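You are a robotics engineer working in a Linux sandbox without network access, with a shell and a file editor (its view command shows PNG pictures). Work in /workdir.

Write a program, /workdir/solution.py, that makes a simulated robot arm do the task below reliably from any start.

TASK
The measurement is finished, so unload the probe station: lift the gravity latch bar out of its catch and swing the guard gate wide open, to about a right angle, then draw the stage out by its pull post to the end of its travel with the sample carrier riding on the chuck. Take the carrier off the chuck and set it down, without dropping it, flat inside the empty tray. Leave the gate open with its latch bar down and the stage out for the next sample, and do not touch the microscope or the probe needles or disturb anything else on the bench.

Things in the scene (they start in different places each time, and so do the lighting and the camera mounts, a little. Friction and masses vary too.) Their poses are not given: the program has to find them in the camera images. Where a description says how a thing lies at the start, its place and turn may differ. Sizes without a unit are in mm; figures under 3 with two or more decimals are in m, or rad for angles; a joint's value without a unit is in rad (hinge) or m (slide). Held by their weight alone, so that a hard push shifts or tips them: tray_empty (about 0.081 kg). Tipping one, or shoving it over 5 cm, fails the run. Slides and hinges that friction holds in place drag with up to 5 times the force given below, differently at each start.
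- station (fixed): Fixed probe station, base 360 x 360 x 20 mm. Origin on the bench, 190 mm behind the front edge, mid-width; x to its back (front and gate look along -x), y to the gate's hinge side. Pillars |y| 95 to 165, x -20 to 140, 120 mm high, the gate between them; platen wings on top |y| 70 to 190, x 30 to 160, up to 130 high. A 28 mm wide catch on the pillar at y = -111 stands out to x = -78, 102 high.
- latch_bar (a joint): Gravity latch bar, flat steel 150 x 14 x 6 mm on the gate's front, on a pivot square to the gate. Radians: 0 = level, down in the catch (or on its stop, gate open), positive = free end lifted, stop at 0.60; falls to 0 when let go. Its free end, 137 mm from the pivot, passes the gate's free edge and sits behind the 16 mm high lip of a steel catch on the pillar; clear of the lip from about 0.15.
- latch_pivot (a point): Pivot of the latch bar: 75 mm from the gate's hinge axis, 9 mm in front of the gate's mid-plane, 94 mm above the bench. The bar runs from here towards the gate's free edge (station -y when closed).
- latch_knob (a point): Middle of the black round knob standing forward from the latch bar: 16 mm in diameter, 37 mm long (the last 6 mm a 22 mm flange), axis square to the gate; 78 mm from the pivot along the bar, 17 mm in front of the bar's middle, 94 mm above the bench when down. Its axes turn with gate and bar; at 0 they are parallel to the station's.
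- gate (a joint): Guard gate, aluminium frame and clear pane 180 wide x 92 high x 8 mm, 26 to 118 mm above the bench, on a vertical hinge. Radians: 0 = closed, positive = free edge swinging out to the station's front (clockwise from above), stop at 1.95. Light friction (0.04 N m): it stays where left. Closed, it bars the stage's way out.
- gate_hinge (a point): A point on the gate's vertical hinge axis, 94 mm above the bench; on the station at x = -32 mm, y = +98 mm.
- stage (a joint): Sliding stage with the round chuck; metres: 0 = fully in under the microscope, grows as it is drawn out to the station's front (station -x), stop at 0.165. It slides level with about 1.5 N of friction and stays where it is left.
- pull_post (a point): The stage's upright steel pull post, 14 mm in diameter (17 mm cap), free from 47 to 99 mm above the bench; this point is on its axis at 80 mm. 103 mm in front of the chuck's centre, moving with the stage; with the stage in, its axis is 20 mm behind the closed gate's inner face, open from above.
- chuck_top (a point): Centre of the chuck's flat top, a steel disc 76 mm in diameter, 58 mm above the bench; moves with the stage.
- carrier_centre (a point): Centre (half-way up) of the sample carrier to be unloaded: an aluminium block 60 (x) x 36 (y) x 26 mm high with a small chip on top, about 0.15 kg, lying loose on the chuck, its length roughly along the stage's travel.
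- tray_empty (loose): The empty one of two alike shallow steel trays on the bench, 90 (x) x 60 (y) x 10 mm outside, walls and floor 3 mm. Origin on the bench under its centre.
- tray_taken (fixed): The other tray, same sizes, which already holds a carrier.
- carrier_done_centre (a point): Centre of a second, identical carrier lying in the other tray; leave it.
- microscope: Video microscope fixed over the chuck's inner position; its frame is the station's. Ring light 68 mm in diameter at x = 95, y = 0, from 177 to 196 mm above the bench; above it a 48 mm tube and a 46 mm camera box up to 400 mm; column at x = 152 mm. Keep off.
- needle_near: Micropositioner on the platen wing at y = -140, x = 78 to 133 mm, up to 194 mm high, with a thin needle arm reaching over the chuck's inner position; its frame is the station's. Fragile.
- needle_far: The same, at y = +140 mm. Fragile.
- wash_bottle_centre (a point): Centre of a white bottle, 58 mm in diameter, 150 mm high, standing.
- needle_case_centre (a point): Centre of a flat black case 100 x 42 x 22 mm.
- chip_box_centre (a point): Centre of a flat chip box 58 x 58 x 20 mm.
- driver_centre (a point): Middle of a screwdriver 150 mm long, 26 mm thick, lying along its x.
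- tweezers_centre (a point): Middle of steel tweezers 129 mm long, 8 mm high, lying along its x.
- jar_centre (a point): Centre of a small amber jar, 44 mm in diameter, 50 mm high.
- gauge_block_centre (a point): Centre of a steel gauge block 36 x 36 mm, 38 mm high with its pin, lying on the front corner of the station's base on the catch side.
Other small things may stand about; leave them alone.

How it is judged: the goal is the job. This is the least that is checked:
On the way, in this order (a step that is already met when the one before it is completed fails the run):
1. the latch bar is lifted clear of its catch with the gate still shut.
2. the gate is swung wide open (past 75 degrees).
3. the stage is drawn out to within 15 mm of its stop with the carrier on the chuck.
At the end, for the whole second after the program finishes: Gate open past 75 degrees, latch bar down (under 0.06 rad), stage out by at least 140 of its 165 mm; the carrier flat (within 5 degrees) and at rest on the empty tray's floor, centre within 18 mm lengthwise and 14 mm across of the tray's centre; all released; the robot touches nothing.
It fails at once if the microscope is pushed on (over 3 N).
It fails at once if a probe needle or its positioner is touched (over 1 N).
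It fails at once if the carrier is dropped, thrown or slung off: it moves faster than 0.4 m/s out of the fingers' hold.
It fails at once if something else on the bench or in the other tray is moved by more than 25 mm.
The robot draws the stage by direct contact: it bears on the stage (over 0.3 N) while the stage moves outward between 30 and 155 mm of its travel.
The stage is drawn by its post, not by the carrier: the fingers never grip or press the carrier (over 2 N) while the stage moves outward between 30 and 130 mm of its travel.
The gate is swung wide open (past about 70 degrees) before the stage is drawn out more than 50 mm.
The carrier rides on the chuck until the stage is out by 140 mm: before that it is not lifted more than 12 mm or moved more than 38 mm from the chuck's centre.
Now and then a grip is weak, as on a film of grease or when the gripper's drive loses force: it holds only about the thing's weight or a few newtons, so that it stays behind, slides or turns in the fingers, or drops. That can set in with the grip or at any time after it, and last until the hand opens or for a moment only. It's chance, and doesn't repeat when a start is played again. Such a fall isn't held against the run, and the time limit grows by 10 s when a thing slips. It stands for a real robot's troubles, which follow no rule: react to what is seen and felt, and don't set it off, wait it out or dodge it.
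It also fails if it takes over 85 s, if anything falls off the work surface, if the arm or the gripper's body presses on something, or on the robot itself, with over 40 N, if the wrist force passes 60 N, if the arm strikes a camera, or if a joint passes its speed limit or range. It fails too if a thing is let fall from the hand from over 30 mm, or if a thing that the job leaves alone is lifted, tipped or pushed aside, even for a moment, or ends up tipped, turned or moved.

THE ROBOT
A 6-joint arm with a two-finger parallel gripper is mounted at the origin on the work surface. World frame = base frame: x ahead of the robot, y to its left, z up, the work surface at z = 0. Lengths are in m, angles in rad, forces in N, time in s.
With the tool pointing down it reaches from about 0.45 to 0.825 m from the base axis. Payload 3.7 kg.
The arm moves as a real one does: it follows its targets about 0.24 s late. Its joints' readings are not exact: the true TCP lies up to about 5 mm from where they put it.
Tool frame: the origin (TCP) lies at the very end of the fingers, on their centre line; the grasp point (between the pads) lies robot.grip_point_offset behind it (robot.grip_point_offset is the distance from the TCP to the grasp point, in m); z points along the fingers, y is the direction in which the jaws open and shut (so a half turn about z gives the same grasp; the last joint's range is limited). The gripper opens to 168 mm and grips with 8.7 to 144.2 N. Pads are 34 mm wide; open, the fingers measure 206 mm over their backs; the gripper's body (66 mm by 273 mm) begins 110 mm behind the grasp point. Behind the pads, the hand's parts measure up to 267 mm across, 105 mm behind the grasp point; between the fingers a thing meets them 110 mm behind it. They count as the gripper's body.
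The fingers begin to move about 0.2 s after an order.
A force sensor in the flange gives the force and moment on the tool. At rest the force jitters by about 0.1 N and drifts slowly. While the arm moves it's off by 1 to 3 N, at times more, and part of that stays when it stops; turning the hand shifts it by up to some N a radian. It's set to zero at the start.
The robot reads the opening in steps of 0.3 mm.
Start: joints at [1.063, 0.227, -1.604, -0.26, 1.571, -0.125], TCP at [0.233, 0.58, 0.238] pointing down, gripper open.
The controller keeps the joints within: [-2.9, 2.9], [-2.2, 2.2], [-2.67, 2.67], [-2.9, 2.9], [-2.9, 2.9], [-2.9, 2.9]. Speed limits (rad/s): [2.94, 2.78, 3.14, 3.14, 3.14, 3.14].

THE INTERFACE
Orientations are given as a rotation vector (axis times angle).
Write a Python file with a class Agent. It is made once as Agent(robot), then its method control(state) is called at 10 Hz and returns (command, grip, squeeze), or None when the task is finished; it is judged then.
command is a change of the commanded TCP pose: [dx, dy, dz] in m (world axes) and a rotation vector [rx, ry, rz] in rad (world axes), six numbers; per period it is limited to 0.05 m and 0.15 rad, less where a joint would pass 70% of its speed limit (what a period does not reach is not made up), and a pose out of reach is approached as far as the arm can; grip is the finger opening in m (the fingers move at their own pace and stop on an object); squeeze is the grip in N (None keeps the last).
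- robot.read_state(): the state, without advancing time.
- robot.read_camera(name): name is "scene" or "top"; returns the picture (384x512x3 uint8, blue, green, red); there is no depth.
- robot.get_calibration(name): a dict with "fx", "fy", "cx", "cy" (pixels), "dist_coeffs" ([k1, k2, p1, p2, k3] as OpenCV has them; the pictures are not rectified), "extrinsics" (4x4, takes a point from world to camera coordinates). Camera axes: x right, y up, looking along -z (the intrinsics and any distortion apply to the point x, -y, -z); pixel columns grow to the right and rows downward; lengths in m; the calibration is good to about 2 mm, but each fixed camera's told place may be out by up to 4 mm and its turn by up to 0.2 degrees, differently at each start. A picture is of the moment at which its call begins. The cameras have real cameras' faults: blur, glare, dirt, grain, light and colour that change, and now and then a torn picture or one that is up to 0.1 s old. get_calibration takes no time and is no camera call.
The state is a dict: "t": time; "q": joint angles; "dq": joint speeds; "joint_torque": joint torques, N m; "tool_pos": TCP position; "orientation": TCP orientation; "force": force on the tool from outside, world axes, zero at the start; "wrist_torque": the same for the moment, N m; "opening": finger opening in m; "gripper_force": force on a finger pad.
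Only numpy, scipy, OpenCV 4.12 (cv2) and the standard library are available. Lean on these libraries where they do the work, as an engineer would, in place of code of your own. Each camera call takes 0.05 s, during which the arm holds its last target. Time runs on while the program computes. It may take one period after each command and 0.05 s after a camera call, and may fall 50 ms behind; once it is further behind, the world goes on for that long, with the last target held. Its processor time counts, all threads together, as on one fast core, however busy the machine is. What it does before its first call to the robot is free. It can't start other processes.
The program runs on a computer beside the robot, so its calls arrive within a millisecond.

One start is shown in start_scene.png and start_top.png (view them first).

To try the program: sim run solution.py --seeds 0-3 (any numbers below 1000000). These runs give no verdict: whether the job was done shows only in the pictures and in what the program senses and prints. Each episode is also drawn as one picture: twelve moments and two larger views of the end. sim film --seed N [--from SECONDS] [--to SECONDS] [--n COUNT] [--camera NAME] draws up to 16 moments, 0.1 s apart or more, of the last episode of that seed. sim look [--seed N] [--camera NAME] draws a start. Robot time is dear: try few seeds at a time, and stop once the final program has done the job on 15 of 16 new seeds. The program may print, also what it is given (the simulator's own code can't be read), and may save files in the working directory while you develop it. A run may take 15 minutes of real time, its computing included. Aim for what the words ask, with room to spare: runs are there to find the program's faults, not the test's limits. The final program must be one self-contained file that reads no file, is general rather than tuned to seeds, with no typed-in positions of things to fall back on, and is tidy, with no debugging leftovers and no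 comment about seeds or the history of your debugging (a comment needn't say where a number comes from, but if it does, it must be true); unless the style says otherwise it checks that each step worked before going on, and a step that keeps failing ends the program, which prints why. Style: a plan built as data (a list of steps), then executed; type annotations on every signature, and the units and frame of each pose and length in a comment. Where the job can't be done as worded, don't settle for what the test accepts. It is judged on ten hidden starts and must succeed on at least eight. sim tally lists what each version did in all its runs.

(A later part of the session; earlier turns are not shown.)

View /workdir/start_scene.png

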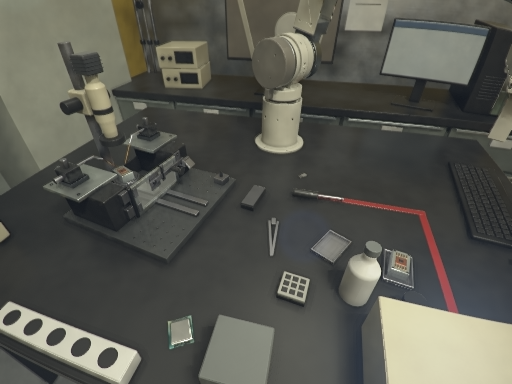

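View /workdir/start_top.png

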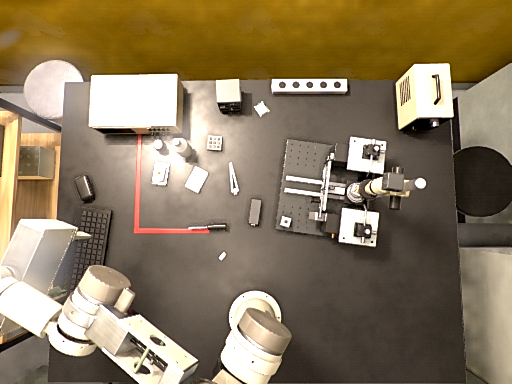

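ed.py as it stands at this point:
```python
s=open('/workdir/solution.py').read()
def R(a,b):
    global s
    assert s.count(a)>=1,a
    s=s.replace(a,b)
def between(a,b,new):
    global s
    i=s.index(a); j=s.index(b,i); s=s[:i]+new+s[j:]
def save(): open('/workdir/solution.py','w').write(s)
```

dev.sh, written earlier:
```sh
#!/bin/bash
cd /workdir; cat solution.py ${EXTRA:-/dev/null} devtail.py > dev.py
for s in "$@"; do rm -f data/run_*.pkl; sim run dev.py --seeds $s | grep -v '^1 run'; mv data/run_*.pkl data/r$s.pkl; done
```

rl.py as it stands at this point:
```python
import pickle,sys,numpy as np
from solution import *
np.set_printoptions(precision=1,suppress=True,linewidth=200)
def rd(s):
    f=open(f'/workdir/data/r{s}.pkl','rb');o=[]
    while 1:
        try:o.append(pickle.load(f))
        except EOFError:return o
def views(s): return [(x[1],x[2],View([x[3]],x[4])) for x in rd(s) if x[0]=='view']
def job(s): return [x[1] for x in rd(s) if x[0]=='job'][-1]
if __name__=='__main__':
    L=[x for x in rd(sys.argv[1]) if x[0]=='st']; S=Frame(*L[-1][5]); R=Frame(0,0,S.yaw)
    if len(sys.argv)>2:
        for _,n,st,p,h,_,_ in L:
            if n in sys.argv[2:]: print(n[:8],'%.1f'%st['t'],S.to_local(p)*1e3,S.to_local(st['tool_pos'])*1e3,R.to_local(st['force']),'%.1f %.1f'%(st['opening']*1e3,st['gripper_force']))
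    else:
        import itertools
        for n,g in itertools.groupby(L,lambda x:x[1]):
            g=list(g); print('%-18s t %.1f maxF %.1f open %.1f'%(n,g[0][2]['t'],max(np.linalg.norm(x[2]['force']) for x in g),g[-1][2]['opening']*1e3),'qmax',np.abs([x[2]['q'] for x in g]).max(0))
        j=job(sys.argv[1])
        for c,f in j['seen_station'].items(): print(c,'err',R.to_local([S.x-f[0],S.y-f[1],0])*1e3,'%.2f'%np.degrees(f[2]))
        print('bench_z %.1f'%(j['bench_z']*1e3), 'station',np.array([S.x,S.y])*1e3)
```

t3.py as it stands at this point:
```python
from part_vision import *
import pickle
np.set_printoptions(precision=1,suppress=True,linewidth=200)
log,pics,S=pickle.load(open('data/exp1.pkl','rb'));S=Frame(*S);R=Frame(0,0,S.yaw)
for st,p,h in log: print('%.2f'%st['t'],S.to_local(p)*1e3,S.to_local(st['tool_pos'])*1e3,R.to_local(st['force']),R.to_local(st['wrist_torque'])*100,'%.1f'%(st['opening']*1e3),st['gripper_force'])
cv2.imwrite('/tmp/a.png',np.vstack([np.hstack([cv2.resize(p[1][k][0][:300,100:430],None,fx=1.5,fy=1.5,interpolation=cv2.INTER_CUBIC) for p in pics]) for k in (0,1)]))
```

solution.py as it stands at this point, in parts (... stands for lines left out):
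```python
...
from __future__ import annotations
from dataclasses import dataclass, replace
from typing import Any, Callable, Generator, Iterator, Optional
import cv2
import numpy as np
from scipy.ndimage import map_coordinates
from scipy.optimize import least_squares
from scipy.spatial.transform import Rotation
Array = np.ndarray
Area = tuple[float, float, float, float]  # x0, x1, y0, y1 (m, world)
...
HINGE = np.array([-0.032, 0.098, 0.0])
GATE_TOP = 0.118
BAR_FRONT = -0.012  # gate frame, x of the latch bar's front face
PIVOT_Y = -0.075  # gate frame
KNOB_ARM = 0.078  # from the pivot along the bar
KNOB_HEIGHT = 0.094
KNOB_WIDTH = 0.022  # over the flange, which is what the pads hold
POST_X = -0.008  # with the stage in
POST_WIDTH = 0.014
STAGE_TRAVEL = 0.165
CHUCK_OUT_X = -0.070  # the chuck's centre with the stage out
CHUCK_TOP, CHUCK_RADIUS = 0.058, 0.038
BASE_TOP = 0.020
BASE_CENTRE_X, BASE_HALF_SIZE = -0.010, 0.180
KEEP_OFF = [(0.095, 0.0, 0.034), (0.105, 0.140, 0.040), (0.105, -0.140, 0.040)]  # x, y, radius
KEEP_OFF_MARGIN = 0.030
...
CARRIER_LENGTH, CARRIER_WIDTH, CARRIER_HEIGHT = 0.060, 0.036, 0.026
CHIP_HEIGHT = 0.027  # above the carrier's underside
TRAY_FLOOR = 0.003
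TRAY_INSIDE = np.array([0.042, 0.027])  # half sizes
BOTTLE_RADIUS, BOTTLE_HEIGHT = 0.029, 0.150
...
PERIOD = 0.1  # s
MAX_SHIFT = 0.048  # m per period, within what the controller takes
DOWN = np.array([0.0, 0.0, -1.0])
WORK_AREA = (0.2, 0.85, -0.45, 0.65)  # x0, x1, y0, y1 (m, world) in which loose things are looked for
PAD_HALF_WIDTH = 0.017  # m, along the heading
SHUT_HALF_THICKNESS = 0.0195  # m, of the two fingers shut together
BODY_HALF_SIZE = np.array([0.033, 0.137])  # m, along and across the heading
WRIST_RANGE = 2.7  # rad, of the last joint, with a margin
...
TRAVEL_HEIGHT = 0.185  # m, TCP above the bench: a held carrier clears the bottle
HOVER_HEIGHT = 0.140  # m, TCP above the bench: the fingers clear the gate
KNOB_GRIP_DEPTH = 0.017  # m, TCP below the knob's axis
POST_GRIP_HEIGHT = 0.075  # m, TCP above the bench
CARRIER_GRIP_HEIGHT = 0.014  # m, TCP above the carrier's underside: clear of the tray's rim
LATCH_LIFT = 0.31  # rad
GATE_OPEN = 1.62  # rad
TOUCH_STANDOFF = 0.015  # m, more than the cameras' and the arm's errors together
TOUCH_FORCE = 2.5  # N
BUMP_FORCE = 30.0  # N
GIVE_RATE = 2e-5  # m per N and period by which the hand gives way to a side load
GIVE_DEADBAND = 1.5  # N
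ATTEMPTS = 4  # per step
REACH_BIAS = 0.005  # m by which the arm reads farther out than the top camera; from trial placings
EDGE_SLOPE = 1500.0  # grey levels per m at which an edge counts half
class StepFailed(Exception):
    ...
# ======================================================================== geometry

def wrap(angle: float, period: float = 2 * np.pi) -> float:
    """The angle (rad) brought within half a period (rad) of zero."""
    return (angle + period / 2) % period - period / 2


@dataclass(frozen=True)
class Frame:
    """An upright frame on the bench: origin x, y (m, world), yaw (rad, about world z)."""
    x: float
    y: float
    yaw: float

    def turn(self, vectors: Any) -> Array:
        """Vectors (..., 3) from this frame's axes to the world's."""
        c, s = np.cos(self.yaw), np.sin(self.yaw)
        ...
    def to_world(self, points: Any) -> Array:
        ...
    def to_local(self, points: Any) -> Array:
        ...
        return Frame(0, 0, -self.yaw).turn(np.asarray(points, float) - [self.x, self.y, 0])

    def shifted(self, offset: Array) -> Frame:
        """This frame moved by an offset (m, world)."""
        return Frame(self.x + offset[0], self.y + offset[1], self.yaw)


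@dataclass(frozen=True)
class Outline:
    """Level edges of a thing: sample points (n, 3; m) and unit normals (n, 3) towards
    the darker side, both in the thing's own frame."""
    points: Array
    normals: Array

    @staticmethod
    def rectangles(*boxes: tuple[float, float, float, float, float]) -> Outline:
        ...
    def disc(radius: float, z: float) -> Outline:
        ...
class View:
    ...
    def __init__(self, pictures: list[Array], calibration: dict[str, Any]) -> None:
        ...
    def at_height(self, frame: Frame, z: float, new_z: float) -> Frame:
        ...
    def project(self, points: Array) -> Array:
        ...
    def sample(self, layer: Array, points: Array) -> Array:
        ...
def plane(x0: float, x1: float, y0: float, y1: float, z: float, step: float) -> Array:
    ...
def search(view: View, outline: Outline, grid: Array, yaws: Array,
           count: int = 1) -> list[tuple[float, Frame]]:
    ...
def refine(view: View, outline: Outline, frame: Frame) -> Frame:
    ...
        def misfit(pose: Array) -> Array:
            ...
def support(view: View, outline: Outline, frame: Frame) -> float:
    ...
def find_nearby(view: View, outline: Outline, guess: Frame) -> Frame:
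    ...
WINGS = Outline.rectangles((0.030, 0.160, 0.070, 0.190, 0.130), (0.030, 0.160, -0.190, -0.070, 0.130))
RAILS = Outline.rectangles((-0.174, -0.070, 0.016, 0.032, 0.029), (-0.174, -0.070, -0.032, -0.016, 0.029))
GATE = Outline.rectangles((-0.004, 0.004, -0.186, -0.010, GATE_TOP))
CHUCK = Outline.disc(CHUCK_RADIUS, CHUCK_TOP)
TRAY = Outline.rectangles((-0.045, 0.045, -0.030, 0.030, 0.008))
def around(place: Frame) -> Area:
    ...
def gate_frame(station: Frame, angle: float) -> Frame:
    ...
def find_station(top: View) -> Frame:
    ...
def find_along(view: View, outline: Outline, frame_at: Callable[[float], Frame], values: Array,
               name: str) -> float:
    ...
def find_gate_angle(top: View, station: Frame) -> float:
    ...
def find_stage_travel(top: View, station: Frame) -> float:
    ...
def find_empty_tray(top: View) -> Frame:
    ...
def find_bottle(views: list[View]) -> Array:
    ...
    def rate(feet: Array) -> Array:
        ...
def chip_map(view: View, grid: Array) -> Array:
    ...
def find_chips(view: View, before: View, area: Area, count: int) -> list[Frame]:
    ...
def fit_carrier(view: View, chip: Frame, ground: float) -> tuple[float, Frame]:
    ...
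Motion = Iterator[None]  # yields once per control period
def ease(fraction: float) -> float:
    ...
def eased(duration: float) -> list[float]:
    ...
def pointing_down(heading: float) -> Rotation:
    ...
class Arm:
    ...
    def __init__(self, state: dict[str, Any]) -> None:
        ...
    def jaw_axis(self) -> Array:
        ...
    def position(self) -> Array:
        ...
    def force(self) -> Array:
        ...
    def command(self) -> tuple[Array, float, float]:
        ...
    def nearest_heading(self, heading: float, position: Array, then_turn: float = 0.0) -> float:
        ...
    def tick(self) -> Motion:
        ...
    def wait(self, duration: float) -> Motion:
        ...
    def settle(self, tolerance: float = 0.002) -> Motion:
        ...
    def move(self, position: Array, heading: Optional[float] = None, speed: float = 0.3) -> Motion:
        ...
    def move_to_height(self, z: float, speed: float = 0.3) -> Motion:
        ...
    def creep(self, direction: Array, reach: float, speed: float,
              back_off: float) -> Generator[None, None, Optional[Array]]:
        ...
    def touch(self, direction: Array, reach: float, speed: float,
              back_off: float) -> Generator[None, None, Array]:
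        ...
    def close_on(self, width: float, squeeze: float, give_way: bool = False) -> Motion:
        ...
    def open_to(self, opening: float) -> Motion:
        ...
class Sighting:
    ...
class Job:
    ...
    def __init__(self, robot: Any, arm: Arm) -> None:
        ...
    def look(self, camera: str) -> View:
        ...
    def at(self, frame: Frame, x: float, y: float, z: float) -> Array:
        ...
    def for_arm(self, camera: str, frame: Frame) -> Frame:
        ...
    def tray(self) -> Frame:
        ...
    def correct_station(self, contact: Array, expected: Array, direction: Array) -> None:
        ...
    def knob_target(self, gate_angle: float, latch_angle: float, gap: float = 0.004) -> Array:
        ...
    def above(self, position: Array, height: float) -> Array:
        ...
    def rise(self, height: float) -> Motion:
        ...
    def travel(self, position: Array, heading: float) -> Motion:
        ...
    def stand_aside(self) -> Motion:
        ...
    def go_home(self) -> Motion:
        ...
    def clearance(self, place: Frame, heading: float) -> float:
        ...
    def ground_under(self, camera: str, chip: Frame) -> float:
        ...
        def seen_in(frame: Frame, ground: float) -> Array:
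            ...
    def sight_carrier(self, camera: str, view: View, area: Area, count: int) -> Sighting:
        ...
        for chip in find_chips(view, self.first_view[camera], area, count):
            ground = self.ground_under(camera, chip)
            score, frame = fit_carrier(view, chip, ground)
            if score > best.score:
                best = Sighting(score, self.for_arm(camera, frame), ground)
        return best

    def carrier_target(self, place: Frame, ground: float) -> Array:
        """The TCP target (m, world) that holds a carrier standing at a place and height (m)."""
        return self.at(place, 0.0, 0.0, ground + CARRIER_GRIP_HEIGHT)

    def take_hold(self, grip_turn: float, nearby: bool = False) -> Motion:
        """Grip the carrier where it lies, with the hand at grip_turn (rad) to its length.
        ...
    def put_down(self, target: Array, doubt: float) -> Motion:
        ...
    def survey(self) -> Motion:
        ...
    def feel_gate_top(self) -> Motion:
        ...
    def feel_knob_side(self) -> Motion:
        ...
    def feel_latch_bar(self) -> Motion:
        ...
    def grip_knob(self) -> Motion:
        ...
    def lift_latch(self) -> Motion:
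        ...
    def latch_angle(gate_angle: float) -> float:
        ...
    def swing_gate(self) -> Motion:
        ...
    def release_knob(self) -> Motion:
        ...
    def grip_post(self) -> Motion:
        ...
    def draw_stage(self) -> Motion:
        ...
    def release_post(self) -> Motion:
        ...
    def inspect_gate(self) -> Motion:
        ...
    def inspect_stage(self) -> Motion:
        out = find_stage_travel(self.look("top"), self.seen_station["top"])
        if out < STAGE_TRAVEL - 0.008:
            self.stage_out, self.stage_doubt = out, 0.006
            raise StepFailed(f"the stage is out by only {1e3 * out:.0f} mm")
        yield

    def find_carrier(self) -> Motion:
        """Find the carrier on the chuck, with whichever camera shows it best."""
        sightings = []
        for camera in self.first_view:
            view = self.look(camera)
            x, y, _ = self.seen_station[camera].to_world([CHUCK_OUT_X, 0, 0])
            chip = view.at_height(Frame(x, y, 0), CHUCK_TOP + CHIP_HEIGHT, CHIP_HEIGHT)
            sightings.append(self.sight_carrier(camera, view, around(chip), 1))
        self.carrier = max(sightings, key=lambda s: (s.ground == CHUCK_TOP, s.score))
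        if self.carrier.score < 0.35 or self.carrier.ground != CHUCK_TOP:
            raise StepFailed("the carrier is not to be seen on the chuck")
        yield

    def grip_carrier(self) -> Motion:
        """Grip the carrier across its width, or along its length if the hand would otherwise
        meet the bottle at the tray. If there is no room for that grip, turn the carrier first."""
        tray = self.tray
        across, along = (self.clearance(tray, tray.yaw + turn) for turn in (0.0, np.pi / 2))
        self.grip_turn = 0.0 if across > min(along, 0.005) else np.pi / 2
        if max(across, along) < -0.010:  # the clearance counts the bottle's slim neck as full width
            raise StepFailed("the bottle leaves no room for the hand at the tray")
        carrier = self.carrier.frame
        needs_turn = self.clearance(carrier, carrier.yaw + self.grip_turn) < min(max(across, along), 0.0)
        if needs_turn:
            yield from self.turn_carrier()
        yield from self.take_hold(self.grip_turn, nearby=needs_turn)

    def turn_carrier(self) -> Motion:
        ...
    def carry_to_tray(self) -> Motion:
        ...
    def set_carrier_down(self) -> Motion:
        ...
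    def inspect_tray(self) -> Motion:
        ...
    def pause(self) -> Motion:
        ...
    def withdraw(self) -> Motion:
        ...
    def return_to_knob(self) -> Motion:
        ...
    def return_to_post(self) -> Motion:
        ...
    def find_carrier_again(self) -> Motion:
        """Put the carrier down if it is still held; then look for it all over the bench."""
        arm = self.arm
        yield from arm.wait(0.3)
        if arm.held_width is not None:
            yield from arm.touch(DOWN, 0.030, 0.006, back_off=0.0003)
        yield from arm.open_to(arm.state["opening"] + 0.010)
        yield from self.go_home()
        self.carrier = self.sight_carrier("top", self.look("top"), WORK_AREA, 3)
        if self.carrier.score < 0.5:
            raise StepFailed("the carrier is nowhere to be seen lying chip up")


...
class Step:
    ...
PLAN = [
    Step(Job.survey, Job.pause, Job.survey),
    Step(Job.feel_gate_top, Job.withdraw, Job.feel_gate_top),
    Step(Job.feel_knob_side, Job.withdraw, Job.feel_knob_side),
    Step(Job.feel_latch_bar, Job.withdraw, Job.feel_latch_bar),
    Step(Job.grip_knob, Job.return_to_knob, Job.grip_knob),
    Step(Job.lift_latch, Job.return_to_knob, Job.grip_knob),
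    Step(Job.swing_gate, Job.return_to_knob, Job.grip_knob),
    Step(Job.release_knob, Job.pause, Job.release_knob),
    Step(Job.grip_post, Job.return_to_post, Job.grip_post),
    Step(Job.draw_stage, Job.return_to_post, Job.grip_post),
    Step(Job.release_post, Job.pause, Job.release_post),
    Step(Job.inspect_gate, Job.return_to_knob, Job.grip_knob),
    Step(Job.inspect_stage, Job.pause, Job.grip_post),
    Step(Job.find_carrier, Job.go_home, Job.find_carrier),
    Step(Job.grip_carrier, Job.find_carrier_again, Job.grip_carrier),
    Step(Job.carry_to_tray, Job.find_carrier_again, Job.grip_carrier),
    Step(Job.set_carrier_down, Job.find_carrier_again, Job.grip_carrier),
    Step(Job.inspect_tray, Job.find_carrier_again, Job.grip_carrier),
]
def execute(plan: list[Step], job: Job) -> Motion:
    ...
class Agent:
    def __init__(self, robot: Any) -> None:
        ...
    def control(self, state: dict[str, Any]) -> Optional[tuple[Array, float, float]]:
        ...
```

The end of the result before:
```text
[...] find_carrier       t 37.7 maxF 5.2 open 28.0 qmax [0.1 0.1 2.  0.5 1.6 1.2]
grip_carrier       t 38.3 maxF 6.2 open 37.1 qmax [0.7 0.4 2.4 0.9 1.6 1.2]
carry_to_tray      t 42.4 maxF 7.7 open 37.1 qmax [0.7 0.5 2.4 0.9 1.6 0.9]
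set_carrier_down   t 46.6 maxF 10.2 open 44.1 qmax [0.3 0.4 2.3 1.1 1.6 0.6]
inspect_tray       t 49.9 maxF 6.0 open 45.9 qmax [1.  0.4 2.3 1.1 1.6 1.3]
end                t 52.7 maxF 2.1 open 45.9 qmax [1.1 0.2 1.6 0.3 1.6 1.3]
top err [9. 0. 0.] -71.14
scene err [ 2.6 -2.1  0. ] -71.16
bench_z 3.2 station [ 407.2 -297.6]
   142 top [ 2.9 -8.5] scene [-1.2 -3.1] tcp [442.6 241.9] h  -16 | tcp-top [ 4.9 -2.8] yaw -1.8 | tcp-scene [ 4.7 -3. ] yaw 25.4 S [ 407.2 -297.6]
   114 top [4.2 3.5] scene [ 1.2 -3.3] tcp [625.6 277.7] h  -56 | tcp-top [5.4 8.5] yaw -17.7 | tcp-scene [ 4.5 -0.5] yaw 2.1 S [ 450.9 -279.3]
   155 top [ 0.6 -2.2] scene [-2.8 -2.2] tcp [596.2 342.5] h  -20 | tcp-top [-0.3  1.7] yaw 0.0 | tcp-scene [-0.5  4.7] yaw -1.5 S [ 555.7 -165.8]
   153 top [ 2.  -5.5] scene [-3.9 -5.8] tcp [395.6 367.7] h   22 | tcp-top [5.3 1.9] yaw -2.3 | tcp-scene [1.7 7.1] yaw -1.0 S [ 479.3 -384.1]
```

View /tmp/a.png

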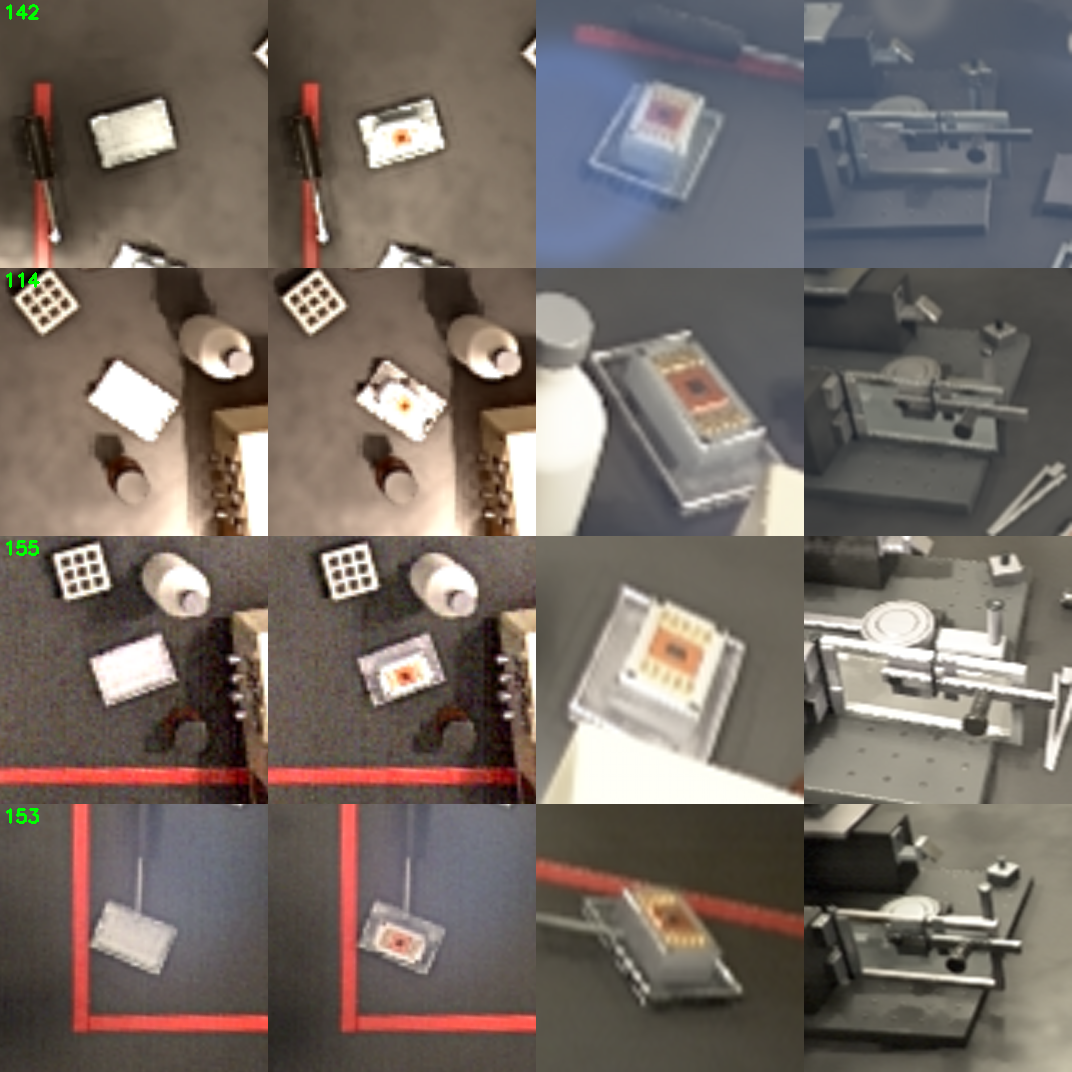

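```bash
cd /workdir; sim tally; python3 rl.py 142 draw_stage | tail -18; python3 rl.py 153 set_carrier_down | tail -10; python3 rl.py 155 grip_carrier carry_to_tray find_carrier_again | sed -n 28,48p; python3 - <<'E'
from rl import *
print(np.max([np.abs(x[2]['q']) for x in rd(142) if x[0]=='st'],0).tolist())
j=job(155); o=[]
for c,t,V in views(155)[2:-3]:
    S=Frame(*j['seen_station'][c]); o.append(V.sample(V.image,S.to_world(plane(-.15,.01,-.08,.08,.084,.0005))))
for c,t,V in views(142)[4:6]:
    S=Frame(*job(142)['seen_station'][c]); o.append(V.sample(V.image,S.to_world(plane(-.15,.01,-.08,.08,.084,.0005))))
cv2.imwrite('/tmp/a.png',np.hstack(o[2:]).astype('u1'))
E
```

View /tmp/a.png

```text
version 1, grab.py: 13 runs, on seeds 0-7,105,114,134,155,158; peak wrist force 0 N, highest fall 0 mm, largest shift of a thing to be left alone 0 mm
version 2, exp1.py: 1 runs, on seeds 3; peak wrist force 61 N, highest fall 0 mm, largest shift of a thing to be left alone 0 mm
version 3, exp1.py: 1 runs, on seeds 3; peak wrist force 28 N, highest fall 0 mm, largest shift of a thing to be left alone 0 mm
version 4, dev.py: 2 runs, on seeds 0,105; peak wrist force 51 N, highest fall 0 mm, largest shift of a thing to be left alone 0 mm
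version 5, dev.py: 5 runs, on seeds 1-4,7; peak wrist force 19 N, highest fall 0 mm, largest shift of a thing to be left alone 1 mm
version 6, dev.py: 1 runs, on seeds 6; peak wrist force 31 N, highest fall 0 mm, largest shift of a thing to be left alone 0 mm
version 7, dev.py: 4 runs, on seeds 114,142,153,155; peak wrist force 31 N, highest fall 0 mm, largest shift of a thing to be left alone 0 mm
The program as it stands hasn't run.
draw_sta 32.4 [-170.7   -0.    78.2] [-168.9    1.6   78.9] [ 9.9  3.  -4. ] 13.7 16.0
draw_sta 32.5 [-171.1   -0.    78.2] [-169.     1.6   78.9] [ 9.8  2.3 -3.3] 13.7 16.0
draw_sta 32.6 [-171.4   -0.    78.2] [-169.3    1.6   78.9] [ 9.5  2.5 -3.6] 13.7 16.0
draw_sta 32.7 [-171.8   -0.    78.2] [-169.6    1.6   78.9] [ 9.5  2.6 -3.3] 13.7 16.0
draw_sta 32.8 [-172.1   -0.    78.2] [-169.9    1.6   78.9] [ 9.8  2.8 -3. ] 13.7 16.0
draw_sta 32.9 [-172.5   -0.    78.2] [-170.3    1.6   78.9] [ 9.9  2.9 -3.3] 13.7 16.0
draw_sta 33.0 [-172.8   -0.    78.2] [-170.6    1.6   78.9] [ 9.7  2.5 -3.1] 13.7 16.0
draw_sta 33.1 [-173.2   -0.    78.2] [-170.9    1.6   78.9] [ 9.6  2.6 -2.9] 13.7 16.0
draw_sta 33.2 [-173.5   -0.    78.2] [-171.3    1.6   78.9] [10.1  2.8 -2.9] 13.7 16.0
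draw_sta 33.3 [-173.9   -0.    78.2] [-171.6    1.6   78.9] [10.2  2.7 -2.9] 13.7 16.0
draw_sta 33.4 [-174.2   -0.    78.2] [-172.     1.6   78.9] [ 9.9  3.3 -3.1] 13.7 16.0
draw_sta 33.5 [-174.6   -0.    78.2] [-172.3    1.6   78.9] [ 9.7  2.7 -2.8] 13.7 16.0
draw_sta 33.6 [-174.9   -0.    78.2] [-172.7    1.6   78.9] [ 9.6  2.6 -2.7] 13.7 16.0
draw_sta 33.7 [-175.3   -0.    78.2] [-173.     1.6   78.9] [ 9.5  2.6 -2.5] 13.7 16.0
draw_sta 33.8 [-175.6   -0.    78.2] [-173.4    1.6   78.9] [ 9.1  2.5 -2.2] 13.7 16.0
draw_sta 33.9 [-176.    -0.    78.2] [-173.7    1.6   78.9] [ 9.5  2.5 -2.8] 13.7 16.0
draw_sta 34.0 [-173.2   -0.    78.2] [-173.7    1.5   79. ] [ 19.3   8.3 -14.4] 13.7 16.0
draw_sta 34.1 [-173.2   -0.    78.2] [-173.7    1.5   79.1] [ 24.3  11.9 -21.8] 13.7 16.0
set_carr 48.6 [-746.5  120.7   20.5] [-746.8  121.    22.3] [ 2.2 -0.2 -1.3] 36.2 14.8
set_carr 48.7 [-746.5  120.7   20.1] [-746.8  121.    21.9] [ 2.2 -0.1 -1.4] 36.2 14.8
set_carr 48.8 [-746.5  120.7   19.7] [-746.8  121.    21.5] [ 2.3  0.1 -1.1] 36.2 14.8
set_carr 48.9 [-746.5  120.7   19.3] [-746.8  121.    21.1] [ 2.2 -0.3 -1. ] 36.2 14.8
set_carr 49.0 [-746.5  120.7   21.1] [-746.8  121.1   20.8] [ 2.2 -0.8  3. ] 36.2 14.8
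set_carr 49.1 [-746.5  120.7   21.1] [-746.9  121.4   20.8] [ 2.6 -1.4  7.2] 36.2 14.8
set_carr 49.2 [-746.5  120.7   21.1] [-746.9  121.4   20.8] [ 2.4 -1.2  5.7] 36.2 14.8
set_carr 49.3 [-746.5  120.7   21.1] [-746.8  121.2   20.8] [2.1 0.7 2.1] 36.2 14.8
set_carr 49.4 [-746.5  120.7   21.1] [-746.7  120.8   20.9] [ 2.4 -0.2 -1.3] 36.2 14.8
set_carr 49.5 [-746.5  120.7   21.1] [-746.7  120.9   21.2] [ 2.1 -0.5 -0.1] 43.8 0.0
grip_car 39.9 [-71.3   1.4  85. ] [-72.    2.4 127.1] [1.8 0.8 0.3] 58.1 0.0
grip_car 40.0 [-71.3   1.4  78. ] [-72.1   2.2 112.9] [ 1.5 -0.3 -0.1] 58.1 0.0
grip_car 40.1 [-71.3   1.4  75.4] [-72.3   1.8  99.9] [ 1.6  0.7 -0.6] 58.1 0.0
grip_car 40.2 [-71.3   1.4  75.4] [-72.4   1.5  89.1] [ 1.5  0.5 -1.2] 58.1 0.0
grip_car 40.3 [-71.3   1.4  75.4] [-72.5   1.1  81.6] [ 2.4  0.4 -1.2] 58.1 0.0
grip_car 40.4 [-71.3   1.4  75.4] [-72.2   1.3  78.2] [ 1.5  0.3 -1.1] 58.1 0.0
grip_car 40.5 [-71.3   1.4  75.4] [-71.8   1.8  77.5] [ 1.7  0.3 -0.5] 58.1 0.0
grip_car 40.6 [-71.3   1.4  75.4] [-71.6   2.1  77.4] [1.5 0.1 0.3] 58.1 0.0
grip_car 40.7 [-71.3   1.4  75.4] [-71.5   2.1  77. ] [1.6 0.4 0. ] 58.1 0.0
grip_car 40.8 [-71.3   1.4  75.4] [-71.6   1.9  76.6] [ 1.9  0.4 -0.3] 58.1 0.0
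grip_car 40.9 [-71.3   1.4  75.4] [-71.6   1.8  76.3] [ 1.5  0.6 -0.3] 58.1 0.0
grip_car 41.0 [-71.3   1.4  75.4] [-71.7   1.8  76.2] [ 1.5  0.5 -0.3] 48.3 0.0
grip_car 41.1 [-71.3   1.4  75.4] [-71.7   1.8  76.1] [1.8 0.3 0.3] 35.9 14.9
carry_to 41.2 [-71.3   1.4  79.3] [-71.7   1.8  76.1] [ 1.1 -0.1  0.8] 35.9 14.9
carry_to 41.3 [-71.3   1.4  89.7] [-71.7   1.8  76.1] [1.4 0.  0.2] 35.9 15.0
carry_to 41.4 [-71.3   1.4 104.7] [-72.1   1.1  76.1] [ 2.   1.7 -0.8] 35.9 15.0
carry_to 41.5 [-71.3   1.4 122.5] [-72.8  -0.3  78.9] [ 1.7  0.3 -3.7] 35.9 15.0
find_car 41.6 [-71.3   1.4 122.5] [-72.5   0.4  88.7] [ 2.2  0.7 -1.2] 28.0 0.0
find_car 41.7 [-71.3   1.4 122.5] [-71.9   1.5 102.9] [ 2.3  1.6 -1. ] 4.6 0.0
find_car 41.8 [-71.3   1.4 122.5] [-71.1   3.1 116. ] [1.8 1.3 1.6] 0.6 0.0
find_car 41.9 [-71.3   1.4 122.5] [-71.2   2.9 121.2] [2.3 0.8 0.6] 0.6 0.0
[1.0629076553395007, 0.8936854845892558, 2.6515430798317237, 1.0953760862117643, 1.574623575065206, 2.7398456812491583]
```

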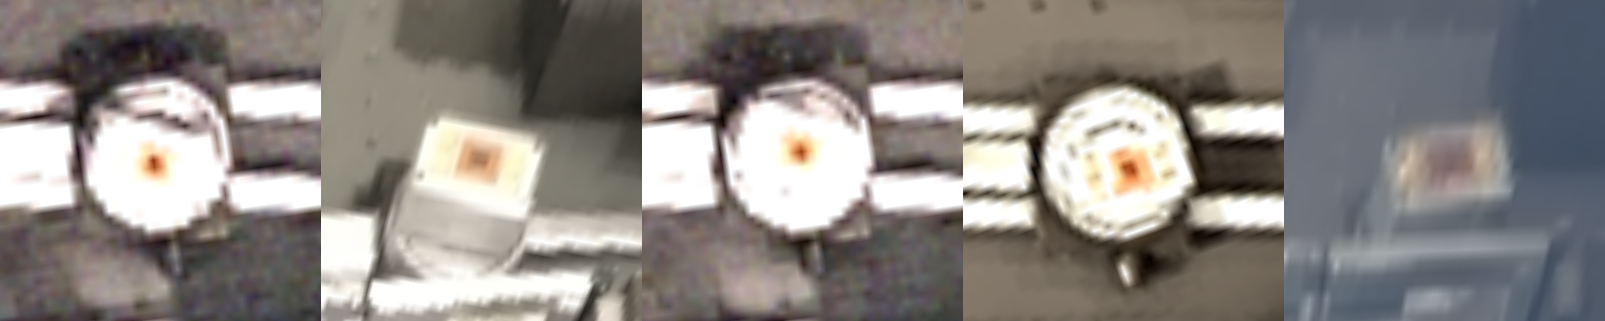

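```bash
cd /workdir; python3 - <<'E'
from ed import *
between("    def find_carrier(self)","    def grip_carrier",'''    def find_carrier(self) -> Motion:
        """Find the carrier on the chuck."""
        x, y, _ = self.station.to_world([CHUCK_OUT_X, 0, 0])
        self.locate_carrier(lambda view: around(view.at_height(Frame(x, y, 0), CHUCK_TOP + CHIP_HEIGHT, CHIP_HEIGHT)), 1)
        if self.carrier.ground != CHUCK_TOP:
            raise StepFailed("the carrier is not on the chuck")
        yield

''')
R('''    def carrier_target''','''    def locate_carrier(self, area_in: Callable[[View], Area], count: int) -> None:
        """Look for the carrier with both cameras, under the few clearest new chips in an area.
        The top camera gives the truer place, but glare can hide the carrier's edges from it."""
        views = {camera: self.look(camera) for camera in ("top", "scene")}
        top, scene = (self.sight_carrier(camera, view, area_in(view), count) for camera, view in views.items())
        best = max(top, scene, key=lambda sighting: sighting.score)
        if best.score < 0.4:
            raise StepFailed("the carrier is not to be seen lying chip up")
        if np.hypot(top.frame.x - best.frame.x, top.frame.y - best.frame.y) < 0.025:
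            best = Sighting(best.score, replace(top.frame, yaw=best.frame.yaw), top.ground)
        self.carrier = best

    def carrier_target''')
between('        self.carrier = self.sight_carrier("top", self.look','\n\n@dataclass(frozen=True)\nclass Step:','''        self.locate_carrier(lambda view: WORK_AREA, 3)
''')
save()
E
cat > inj.py <<'E'

_ctl=Agent.control
def _c(s,st):
    out=_ctl(s,st)
    if out is None: return out
    n=s.run.gi_yieldfrom.__name__ if s.run.gi_yieldfrom else ''
    c=s.__dict__.setdefault('cnt',{}); c[n]=c.get(n,0)+1
    if n in FAULTS and c[n]==FAULTS[n][0]: s.until=st['t']+FAULTS[n][1]; s.w=st['opening']+.003; print('inject',n,round(st['t'],1))
    if st['t']<getattr(s,'until',0): return out[0],s.w,out[2]
    return out
Agent.control=_c
E
(cat inj.py; echo "FAULTS={'lift_latch':(5,.7),'draw_stage':(10,.6)}") > x2.py
(cat inj.py; echo "FAULTS={'swing_gate':(14,.8),'carry_to_tray':(19,.4)}") > x3.py
EXTRA=x2.py ./dev.sh 5; EXTRA=x3.py ./dev.sh 6; python3 rl.py 5 | cut -c1-50; python3 rl.py 6| cut -c1-50
```

```text
seed 5: ran (57.4 s, 0.55 s of it while the program computed)
  peaks (forces smoothed over 0.04 s; joint_speed as a share of its limit): {'wrist_N': 30.16, 'joint_speed': 0.38}
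  printed:
    inject lift_latch 17.1
    19.6 s: swing_gate failed: it slipped out of the fingers
    inject draw_stage 39.5
    40.4 s: draw_stage failed: it slipped out of the fingers
    44.5 s: grip_post failed: the fingers stopped at 1 mm, not 14 mm
    48.2 s: grip_post failed: the fingers stopped at 1 mm, not 14 mm
    51.9 s: grip_post failed: the fingers stopped at 1 mm, not 14 mm
    55.6 s: grip_post failed: the fingers stopped at 1 mm, not 14 mm
    Giving up: grip_post failed 4 times.
seed 5 drawn, picture: /workdir/pics/film_28_5.png
seed 6: stopped at 53.26 s: the force at the wrist passed 60 N (53.26 s, 0.79 s of it while the program computed)
  peaks (forces smoothed over 0.04 s; joint_speed as a share of its limit): {'wrist_N': 63.34, 'joint_speed': 0.39}
  printed:
    inject swing_gate 19.6
    carrier 0.82 [-66.8   2.2  58. ] -7.0 clear [177, 144]
    inject carry_to_tray 43.3
    44.0 s: carry_to_tray failed: it slipped out of the fingers
    47.0 s: grip_carrier failed: there is no room for the hand at the carrier
    carrier 0.64 [-161.   109.8   20. ] -2.4 clear [177, 144]
    53.2 s: grip_carrier failed: the hand bumped into something
seed 6 drawn, picture: /workdir/pics/film_29_6.png
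survey             t 0.0 maxF 0.0 open 168.1 qmax 
feel_gate_top      t 1.1 maxF 18.2 open 0.6 qmax [
feel_knob_side     t 7.8 maxF 6.9 open 0.6 qmax [0
feel_latch_bar     t 11.2 maxF 11.1 open 34.0 qmax
grip_knob          t 15.8 maxF 6.4 open 21.3 qmax 
lift_latch         t 16.6 maxF 19.9 open 21.0 qmax
swing_gate         t 18.2 maxF 31.0 open 21.9 qmax
return_to_knob     t 19.6 maxF 3.5 open 34.0 qmax 
grip_knob          t 26.0 maxF 20.9 open 21.0 qmax
lift_latch         t 27.1 maxF 11.5 open 21.0 qmax
swing_gate         t 28.7 maxF 7.8 open 20.7 qmax 
release_knob       t 33.3 maxF 6.7 open 35.9 qmax 
grip_post          t 34.3 maxF 20.5 open 13.7 qmax
draw_stage         t 38.6 maxF 14.5 open 16.7 qmax
return_to_post     t 40.4 maxF 5.4 open 34.0 qmax 
grip_post          t 42.0 maxF 5.3 open 0.6 qmax [
return_to_post     t 44.5 maxF 5.7 open 34.0 qmax 
grip_post          t 46.1 maxF 5.1 open 0.6 qmax [
return_to_post     t 48.2 maxF 5.0 open 34.0 qmax 
grip_post          t 49.8 maxF 5.1 open 0.6 qmax [
return_to_post     t 51.9 maxF 5.2 open 34.0 qmax 
grip_post          t 53.5 maxF 5.2 open 0.6 qmax [
end                t 55.6 maxF 4.7 open 0.6 qmax [
top err [1.6 3.7 0. ] -93.10
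scene err [2.7 0.4 0. ] -92.50
bench_z 3.5 station [ 588.  -233.1]
survey             t 0.0 maxF 0.0 open 168.1 qmax 
feel_gate_top      t 1.2 maxF 18.9 open 0.6 qmax [
feel_knob_side     t 7.9 maxF 4.2 open 0.6 qmax [0
feel_latch_bar     t 11.4 maxF 11.0 open 34.0 qmax
grip_knob          t 15.9 maxF 3.9 open 21.3 qmax 
lift_latch         t 16.7 maxF 10.9 open 21.3 qmax
swing_gate         t 18.3 maxF 15.7 open 21.3 qmax
release_knob       t 22.9 maxF 4.0 open 35.9 qmax 
grip_post          t 23.9 maxF 14.7 open 13.7 qmax
draw_stage         t 28.2 maxF 16.0 open 13.7 qmax
release_post       t 33.4 maxF 13.2 open 28.0 qmax
inspect_gate       t 36.1 maxF 6.1 open 28.0 qmax 
inspect_stage      t 36.5 maxF 6.6 open 28.0 qmax 
find_carrier       t 36.8 maxF 6.8 open 28.0 qmax 
grip_carrier       t 37.4 maxF 7.7 open 35.9 qmax 
carry_to_tray      t 41.5 maxF 7.8 open 38.9 qmax 
find_carrier_again t 44.0 maxF 7.7 open 20.7 qmax 
grip_carrier       t 48.7 maxF 7.3 open 58.1 qmax 
find_carrier_again t 53.2 maxF 31.8 open 58.1 qmax
top err [-0.4  3.   0. ] -89.78
scene err [ 3.7 -0.8  0. ] -90.20
bench_z 3.5 station [ 560.4 -265.8]
```

```bash
cd /workdir; python3 rl.py 5 lift_latch swing_gate | head -32 | awk 'NR%2'; python3 rl.py 5 draw_stage return_to_post | head -26;python3 rl.py 6 carry_to_tray find_carrier_again | sed -n 15,32p; sim film --seed 6 --from 43.3 --to 45.5 --n 8; python3 - <<'E'
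from rl import *
j=job(6); o=[]
for c,t,V in views(6)[-2:]:
    S=Frame(*j['seen_station'][c]); o.append(V.sample(V.image,S.to_world(plane(-.35,.05,-.2,.2,.046,.0007))))
cv2.imwrite('/tmp/a.png',np.hstack(o).astype('u1'))
E
```

View /tmp/a.png

View /workdir/pics/film_28_5.png

```text
lift_lat 16.6 [-65. -55.  81.] [-65.3 -53.6  82. ] [ 1.7  6.5 -1.8] 21.3 10.0
lift_lat 16.9 [-65.  -54.9  84.3] [-65.3 -53.7  82. ] [ 3.   8.9 -2. ] 21.3 10.0
lift_lat 17.1 [-65.  -54.5  89.6] [-65.3 -53.7  83.4] [ 4.  10.8 -3.6] 21.3 10.0
lift_lat 17.2 [-65.  -53.5  95.5] [-65.4 -53.4  87.1] [ 2.9  9.9 -4. ] 21.3 10.0
lift_lat 17.4 [-65.  -52.3 100.7] [-65.6 -53.4  91.8] [ 0.9 -0.5 -0.7] 24.3 0.0
lift_lat 17.6 [-65.  -51.4 103.9] [-65.4 -52.1  97.6] [ 0.4 -3.6 -1.4] 24.3 1.3
lift_lat 17.9 [-65.  -51.3 104.3] [-65.4 -51.6 101.4] [-0.2 -8.4 -1. ] 24.3 4.0
lift_lat 18.1 [-65.  -51.3 104.3] [-65.7 -52.8 102.1] [ -3.7 -19.5   0.2] 21.0 10.2
swing_ga 18.2 [-65.4 -51.2 104.3] [-65.7 -52.8 102.5] [ -2.6 -17.4  -0.1] 21.0 9.9
swing_ga 18.4 [-68.5 -50.5 104.3] [-65.7 -52.7 103.2] [ -3.6 -18.3   0.5] 21.0 9.9
swing_ga 18.6 [-74.4 -48.9 104.3] [-66.9 -52.7 103.6] [ -1.2 -12.6  -0.4] 21.0 9.8
swing_ga 18.9 [-82.6 -46.3 104.3] [-69.2 -52.3 104. ] [  8.9 -11.4  -3. ] 20.7 9.7
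swing_ga 19.1 [-92.8 -42.3 104.3] [-71.  -52.5 104.1] [ 19.9 -22.4   0.5] 21.0 10.1
swing_ga 19.2 [-104.3  -36.7  104.3] [-79.9 -50.1 104.3] [ 18.4 -22.9   5.5] 24.0 10.2
swing_ga 19.4 [-116.7  -29.3  104.3] [-90.8 -45.9 104.5] [ 17.9 -24.3   6.9] 27.7 10.9
lift_lat 27.1 [-65. -55.  81.] [-65.1 -52.7  82.7] [ 3.4  8.8 -1.6] 21.0 10.0
draw_sta 38.6 [-8.7  0.  78.5] [-9.3  1.3 79.5] [ 4.  13.3 -1.9] 13.7 16.0
draw_sta 38.7 [-10.5   0.   78.5] [-9.3  1.3 79.5] [ 3.9 13.3 -2.1] 13.7 16.0
draw_sta 38.8 [-13.6  -0.   78.5] [-9.3  1.3 79.5] [ 3.9 13.1 -1.8] 13.7 16.0
draw_sta 38.9 [-17.6  -0.   78.5] [-9.4  1.3 79.5] [ 6.6 12.5 -3.3] 13.7 16.0
draw_sta 39.0 [-22.6   0.   78.5] [-10.2   1.4  79.5] [6.8 6.7 2.4] 13.7 16.0
draw_sta 39.1 [-28.4   0.   78.5] [-12.3   1.4  79.4] [7.7 5.4 5.3] 13.7 16.0
draw_sta 39.2 [-35.   -0.   78.5] [-16.3   1.4  79.4] [7.2 4.2 5.9] 13.7 16.0
draw_sta 39.3 [-42.2   0.   78.5] [-21.1   1.5  79.4] [7.1 3.3 5.5] 13.7 16.0
draw_sta 39.4 [-50.   -0.   78.5] [-26.6   1.5  79.4] [7.3 2.8 6.6] 13.7 16.0
draw_sta 39.5 [-58.2   0.   78.5] [-32.8   1.5  79.4] [7.  2.5 6.1] 13.7 16.0
draw_sta 39.6 [-66.8  -0.   78.5] [-39.7   1.4  79.4] [6.7 2.1 6.8] 13.7 16.0
draw_sta 39.7 [-75.6  -0.   78.5] [-47.3   1.4  79.4] [6.7 1.4 7.3] 13.7 16.0
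draw_sta 39.8 [-84.5   0.   78.5] [-56.1   0.7  78.4] [ 3.7  1.7 -0.4] 16.4 0.0
draw_sta 39.9 [-93.5   0.   78.5] [-64.9   0.7  78.2] [4.4 2.2 0.1] 16.7 0.0
draw_sta 40.0 [-102.4    0.    78.5] [-73.8   1.1  78.6] [3.7 2.  0.8] 16.7 0.0
draw_sta 40.1 [-111.2    0.    78.5] [-82.7   1.2  78.9] [ 4.8  2.9 -0.2] 16.7 0.0
draw_sta 40.2 [-119.8    0.    78.5] [-91.6   1.3  79. ] [ 4.3  2.3 -0.2] 16.7 0.0
draw_sta 40.3 [-128.     0.    78.5] [-100.5    1.3   79. ] [ 4.4  2.1 -0.2] 16.7 0.0
return_t 40.4 [-128.     1.    78.5] [-109.3    1.3   79.1] [5.  1.9 0.1] 7.0 0.0
return_t 40.5 [-128.     1.    78.5] [-117.7    1.3   79.1] [3.6 3.  0.2] 0.9 0.0
return_t 40.6 [-128.     1.    78.5] [-124.     1.4   79.1] [ 3.3  2.7 -0. ] 0.6 0.0
return_t 40.7 [-128.     1.    78.5] [-126.7    1.4   79.1] [3.  2.6 0.8] 10.0 0.0
return_t 40.8 [-128.     1.    78.5] [-127.4    1.3   79.1] [4.2 2.2 0.5] 24.9 0.0
return_t 40.9 [-128.     1.    78.5] [-127.7    1.2   79. ] [4.1 1.9 0.7] 32.8 0.0
return_t 41.0 [-128.     1.    78.5] [-127.9    1.2   79. ] [4.4 2.1 0.6] 33.7 0.0
return_t 41.1 [-128.     1.    78.5] [-128.1    1.2   79. ] [4.2 2.3 0.7] 34.0 0.0
carry_to 42.9 [-126.5    2.2  188.5] [-90.6   2.6 188.3] [ 7.1 -2.4 -0.5] 35.9 15.0
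carry_to 43.0 [-130.     2.2  188.5] [-103.1    2.4  188.6] [ 6.1 -1.6 -0.8] 35.9 15.0
carry_to 43.1 [-132.5    1.3  188.5] [-114.5    2.5  188.9] [ 5.8 -2.1 -0.5] 35.9 15.0
carry_to 43.2 [-139.8   -1.3  188.5] [-122.9    2.7  189.2] [ 4.8 -2.  -0.6] 35.9 15.0
carry_to 43.3 [-151.4   -5.6  188.5] [-128.     2.3  189. ] [ 7.  -1.5 -1.2] 35.9 15.0
carry_to 43.4 [-166.8  -11.2  188.5] [-132.7    0.9  188.5] [ 7.  -1.  -1.1] 35.9 15.0
carry_to 43.5 [-185.5  -18.1  188.5] [-139.9   -1.7  188.3] [ 7.5 -1.3 -1.4] 35.9 15.0
carry_to 43.6 [-207.3  -26.   188.5] [-150.8   -5.3  188.7] [ 6.7 -1.6 -0.2] 38.6 0.0
carry_to 43.7 [-231.5  -34.9  188.5] [-165.3  -10.3  189.1] [ 6.2 -0.7  0.3] 38.9 0.0
carry_to 43.8 [-257.7  -44.5  188.5] [-183.   -16.5  189.2] [ 6.4  0.  -0.1] 38.9 0.0
carry_to 43.9 [-285.6  -54.7  188.5] [-203.7  -23.8  189.4] [ 6.7 -0.6  0.5] 38.9 0.0
find_car 44.0 [-285.6  -54.7  188.5] [-227.   -32.1  189.6] [ 7.2 -0.2  0.3] 29.2 0.0
find_car 44.1 [-285.6  -54.7  188.5] [-252.1  -40.8  189.9] [ 4.6 -0.5 -0.5] 14.3 0.0
find_car 44.2 [-285.6  -54.7  188.5] [-271.6  -47.5  190.9] [ 3.5 -0.4  0.3] 2.4 0.0
find_car 44.3 [-285.6  -54.7  188.5] [-280.6  -50.8  191.1] [ 4.2 -0.6  0. ] 0.6 0.0
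find_car 44.4 [-285.6  -54.7  188.5] [-283.3  -52.7  189.9] [ 5.6  0.3 -0. ] 0.6 0.0
find_car 44.5 [-285.6  -54.7  188.5] [-284.   -53.7  188.8] [ 5.5  0.1 -0.1] 0.6 0.0
find_car 44.6 [-285.6  -54.7  188.5] [-284.4  -54.1  188.6] [5.7 0.3 0.3] 8.2 0.0
picture: /workdir/pics/part_1_6.png
```

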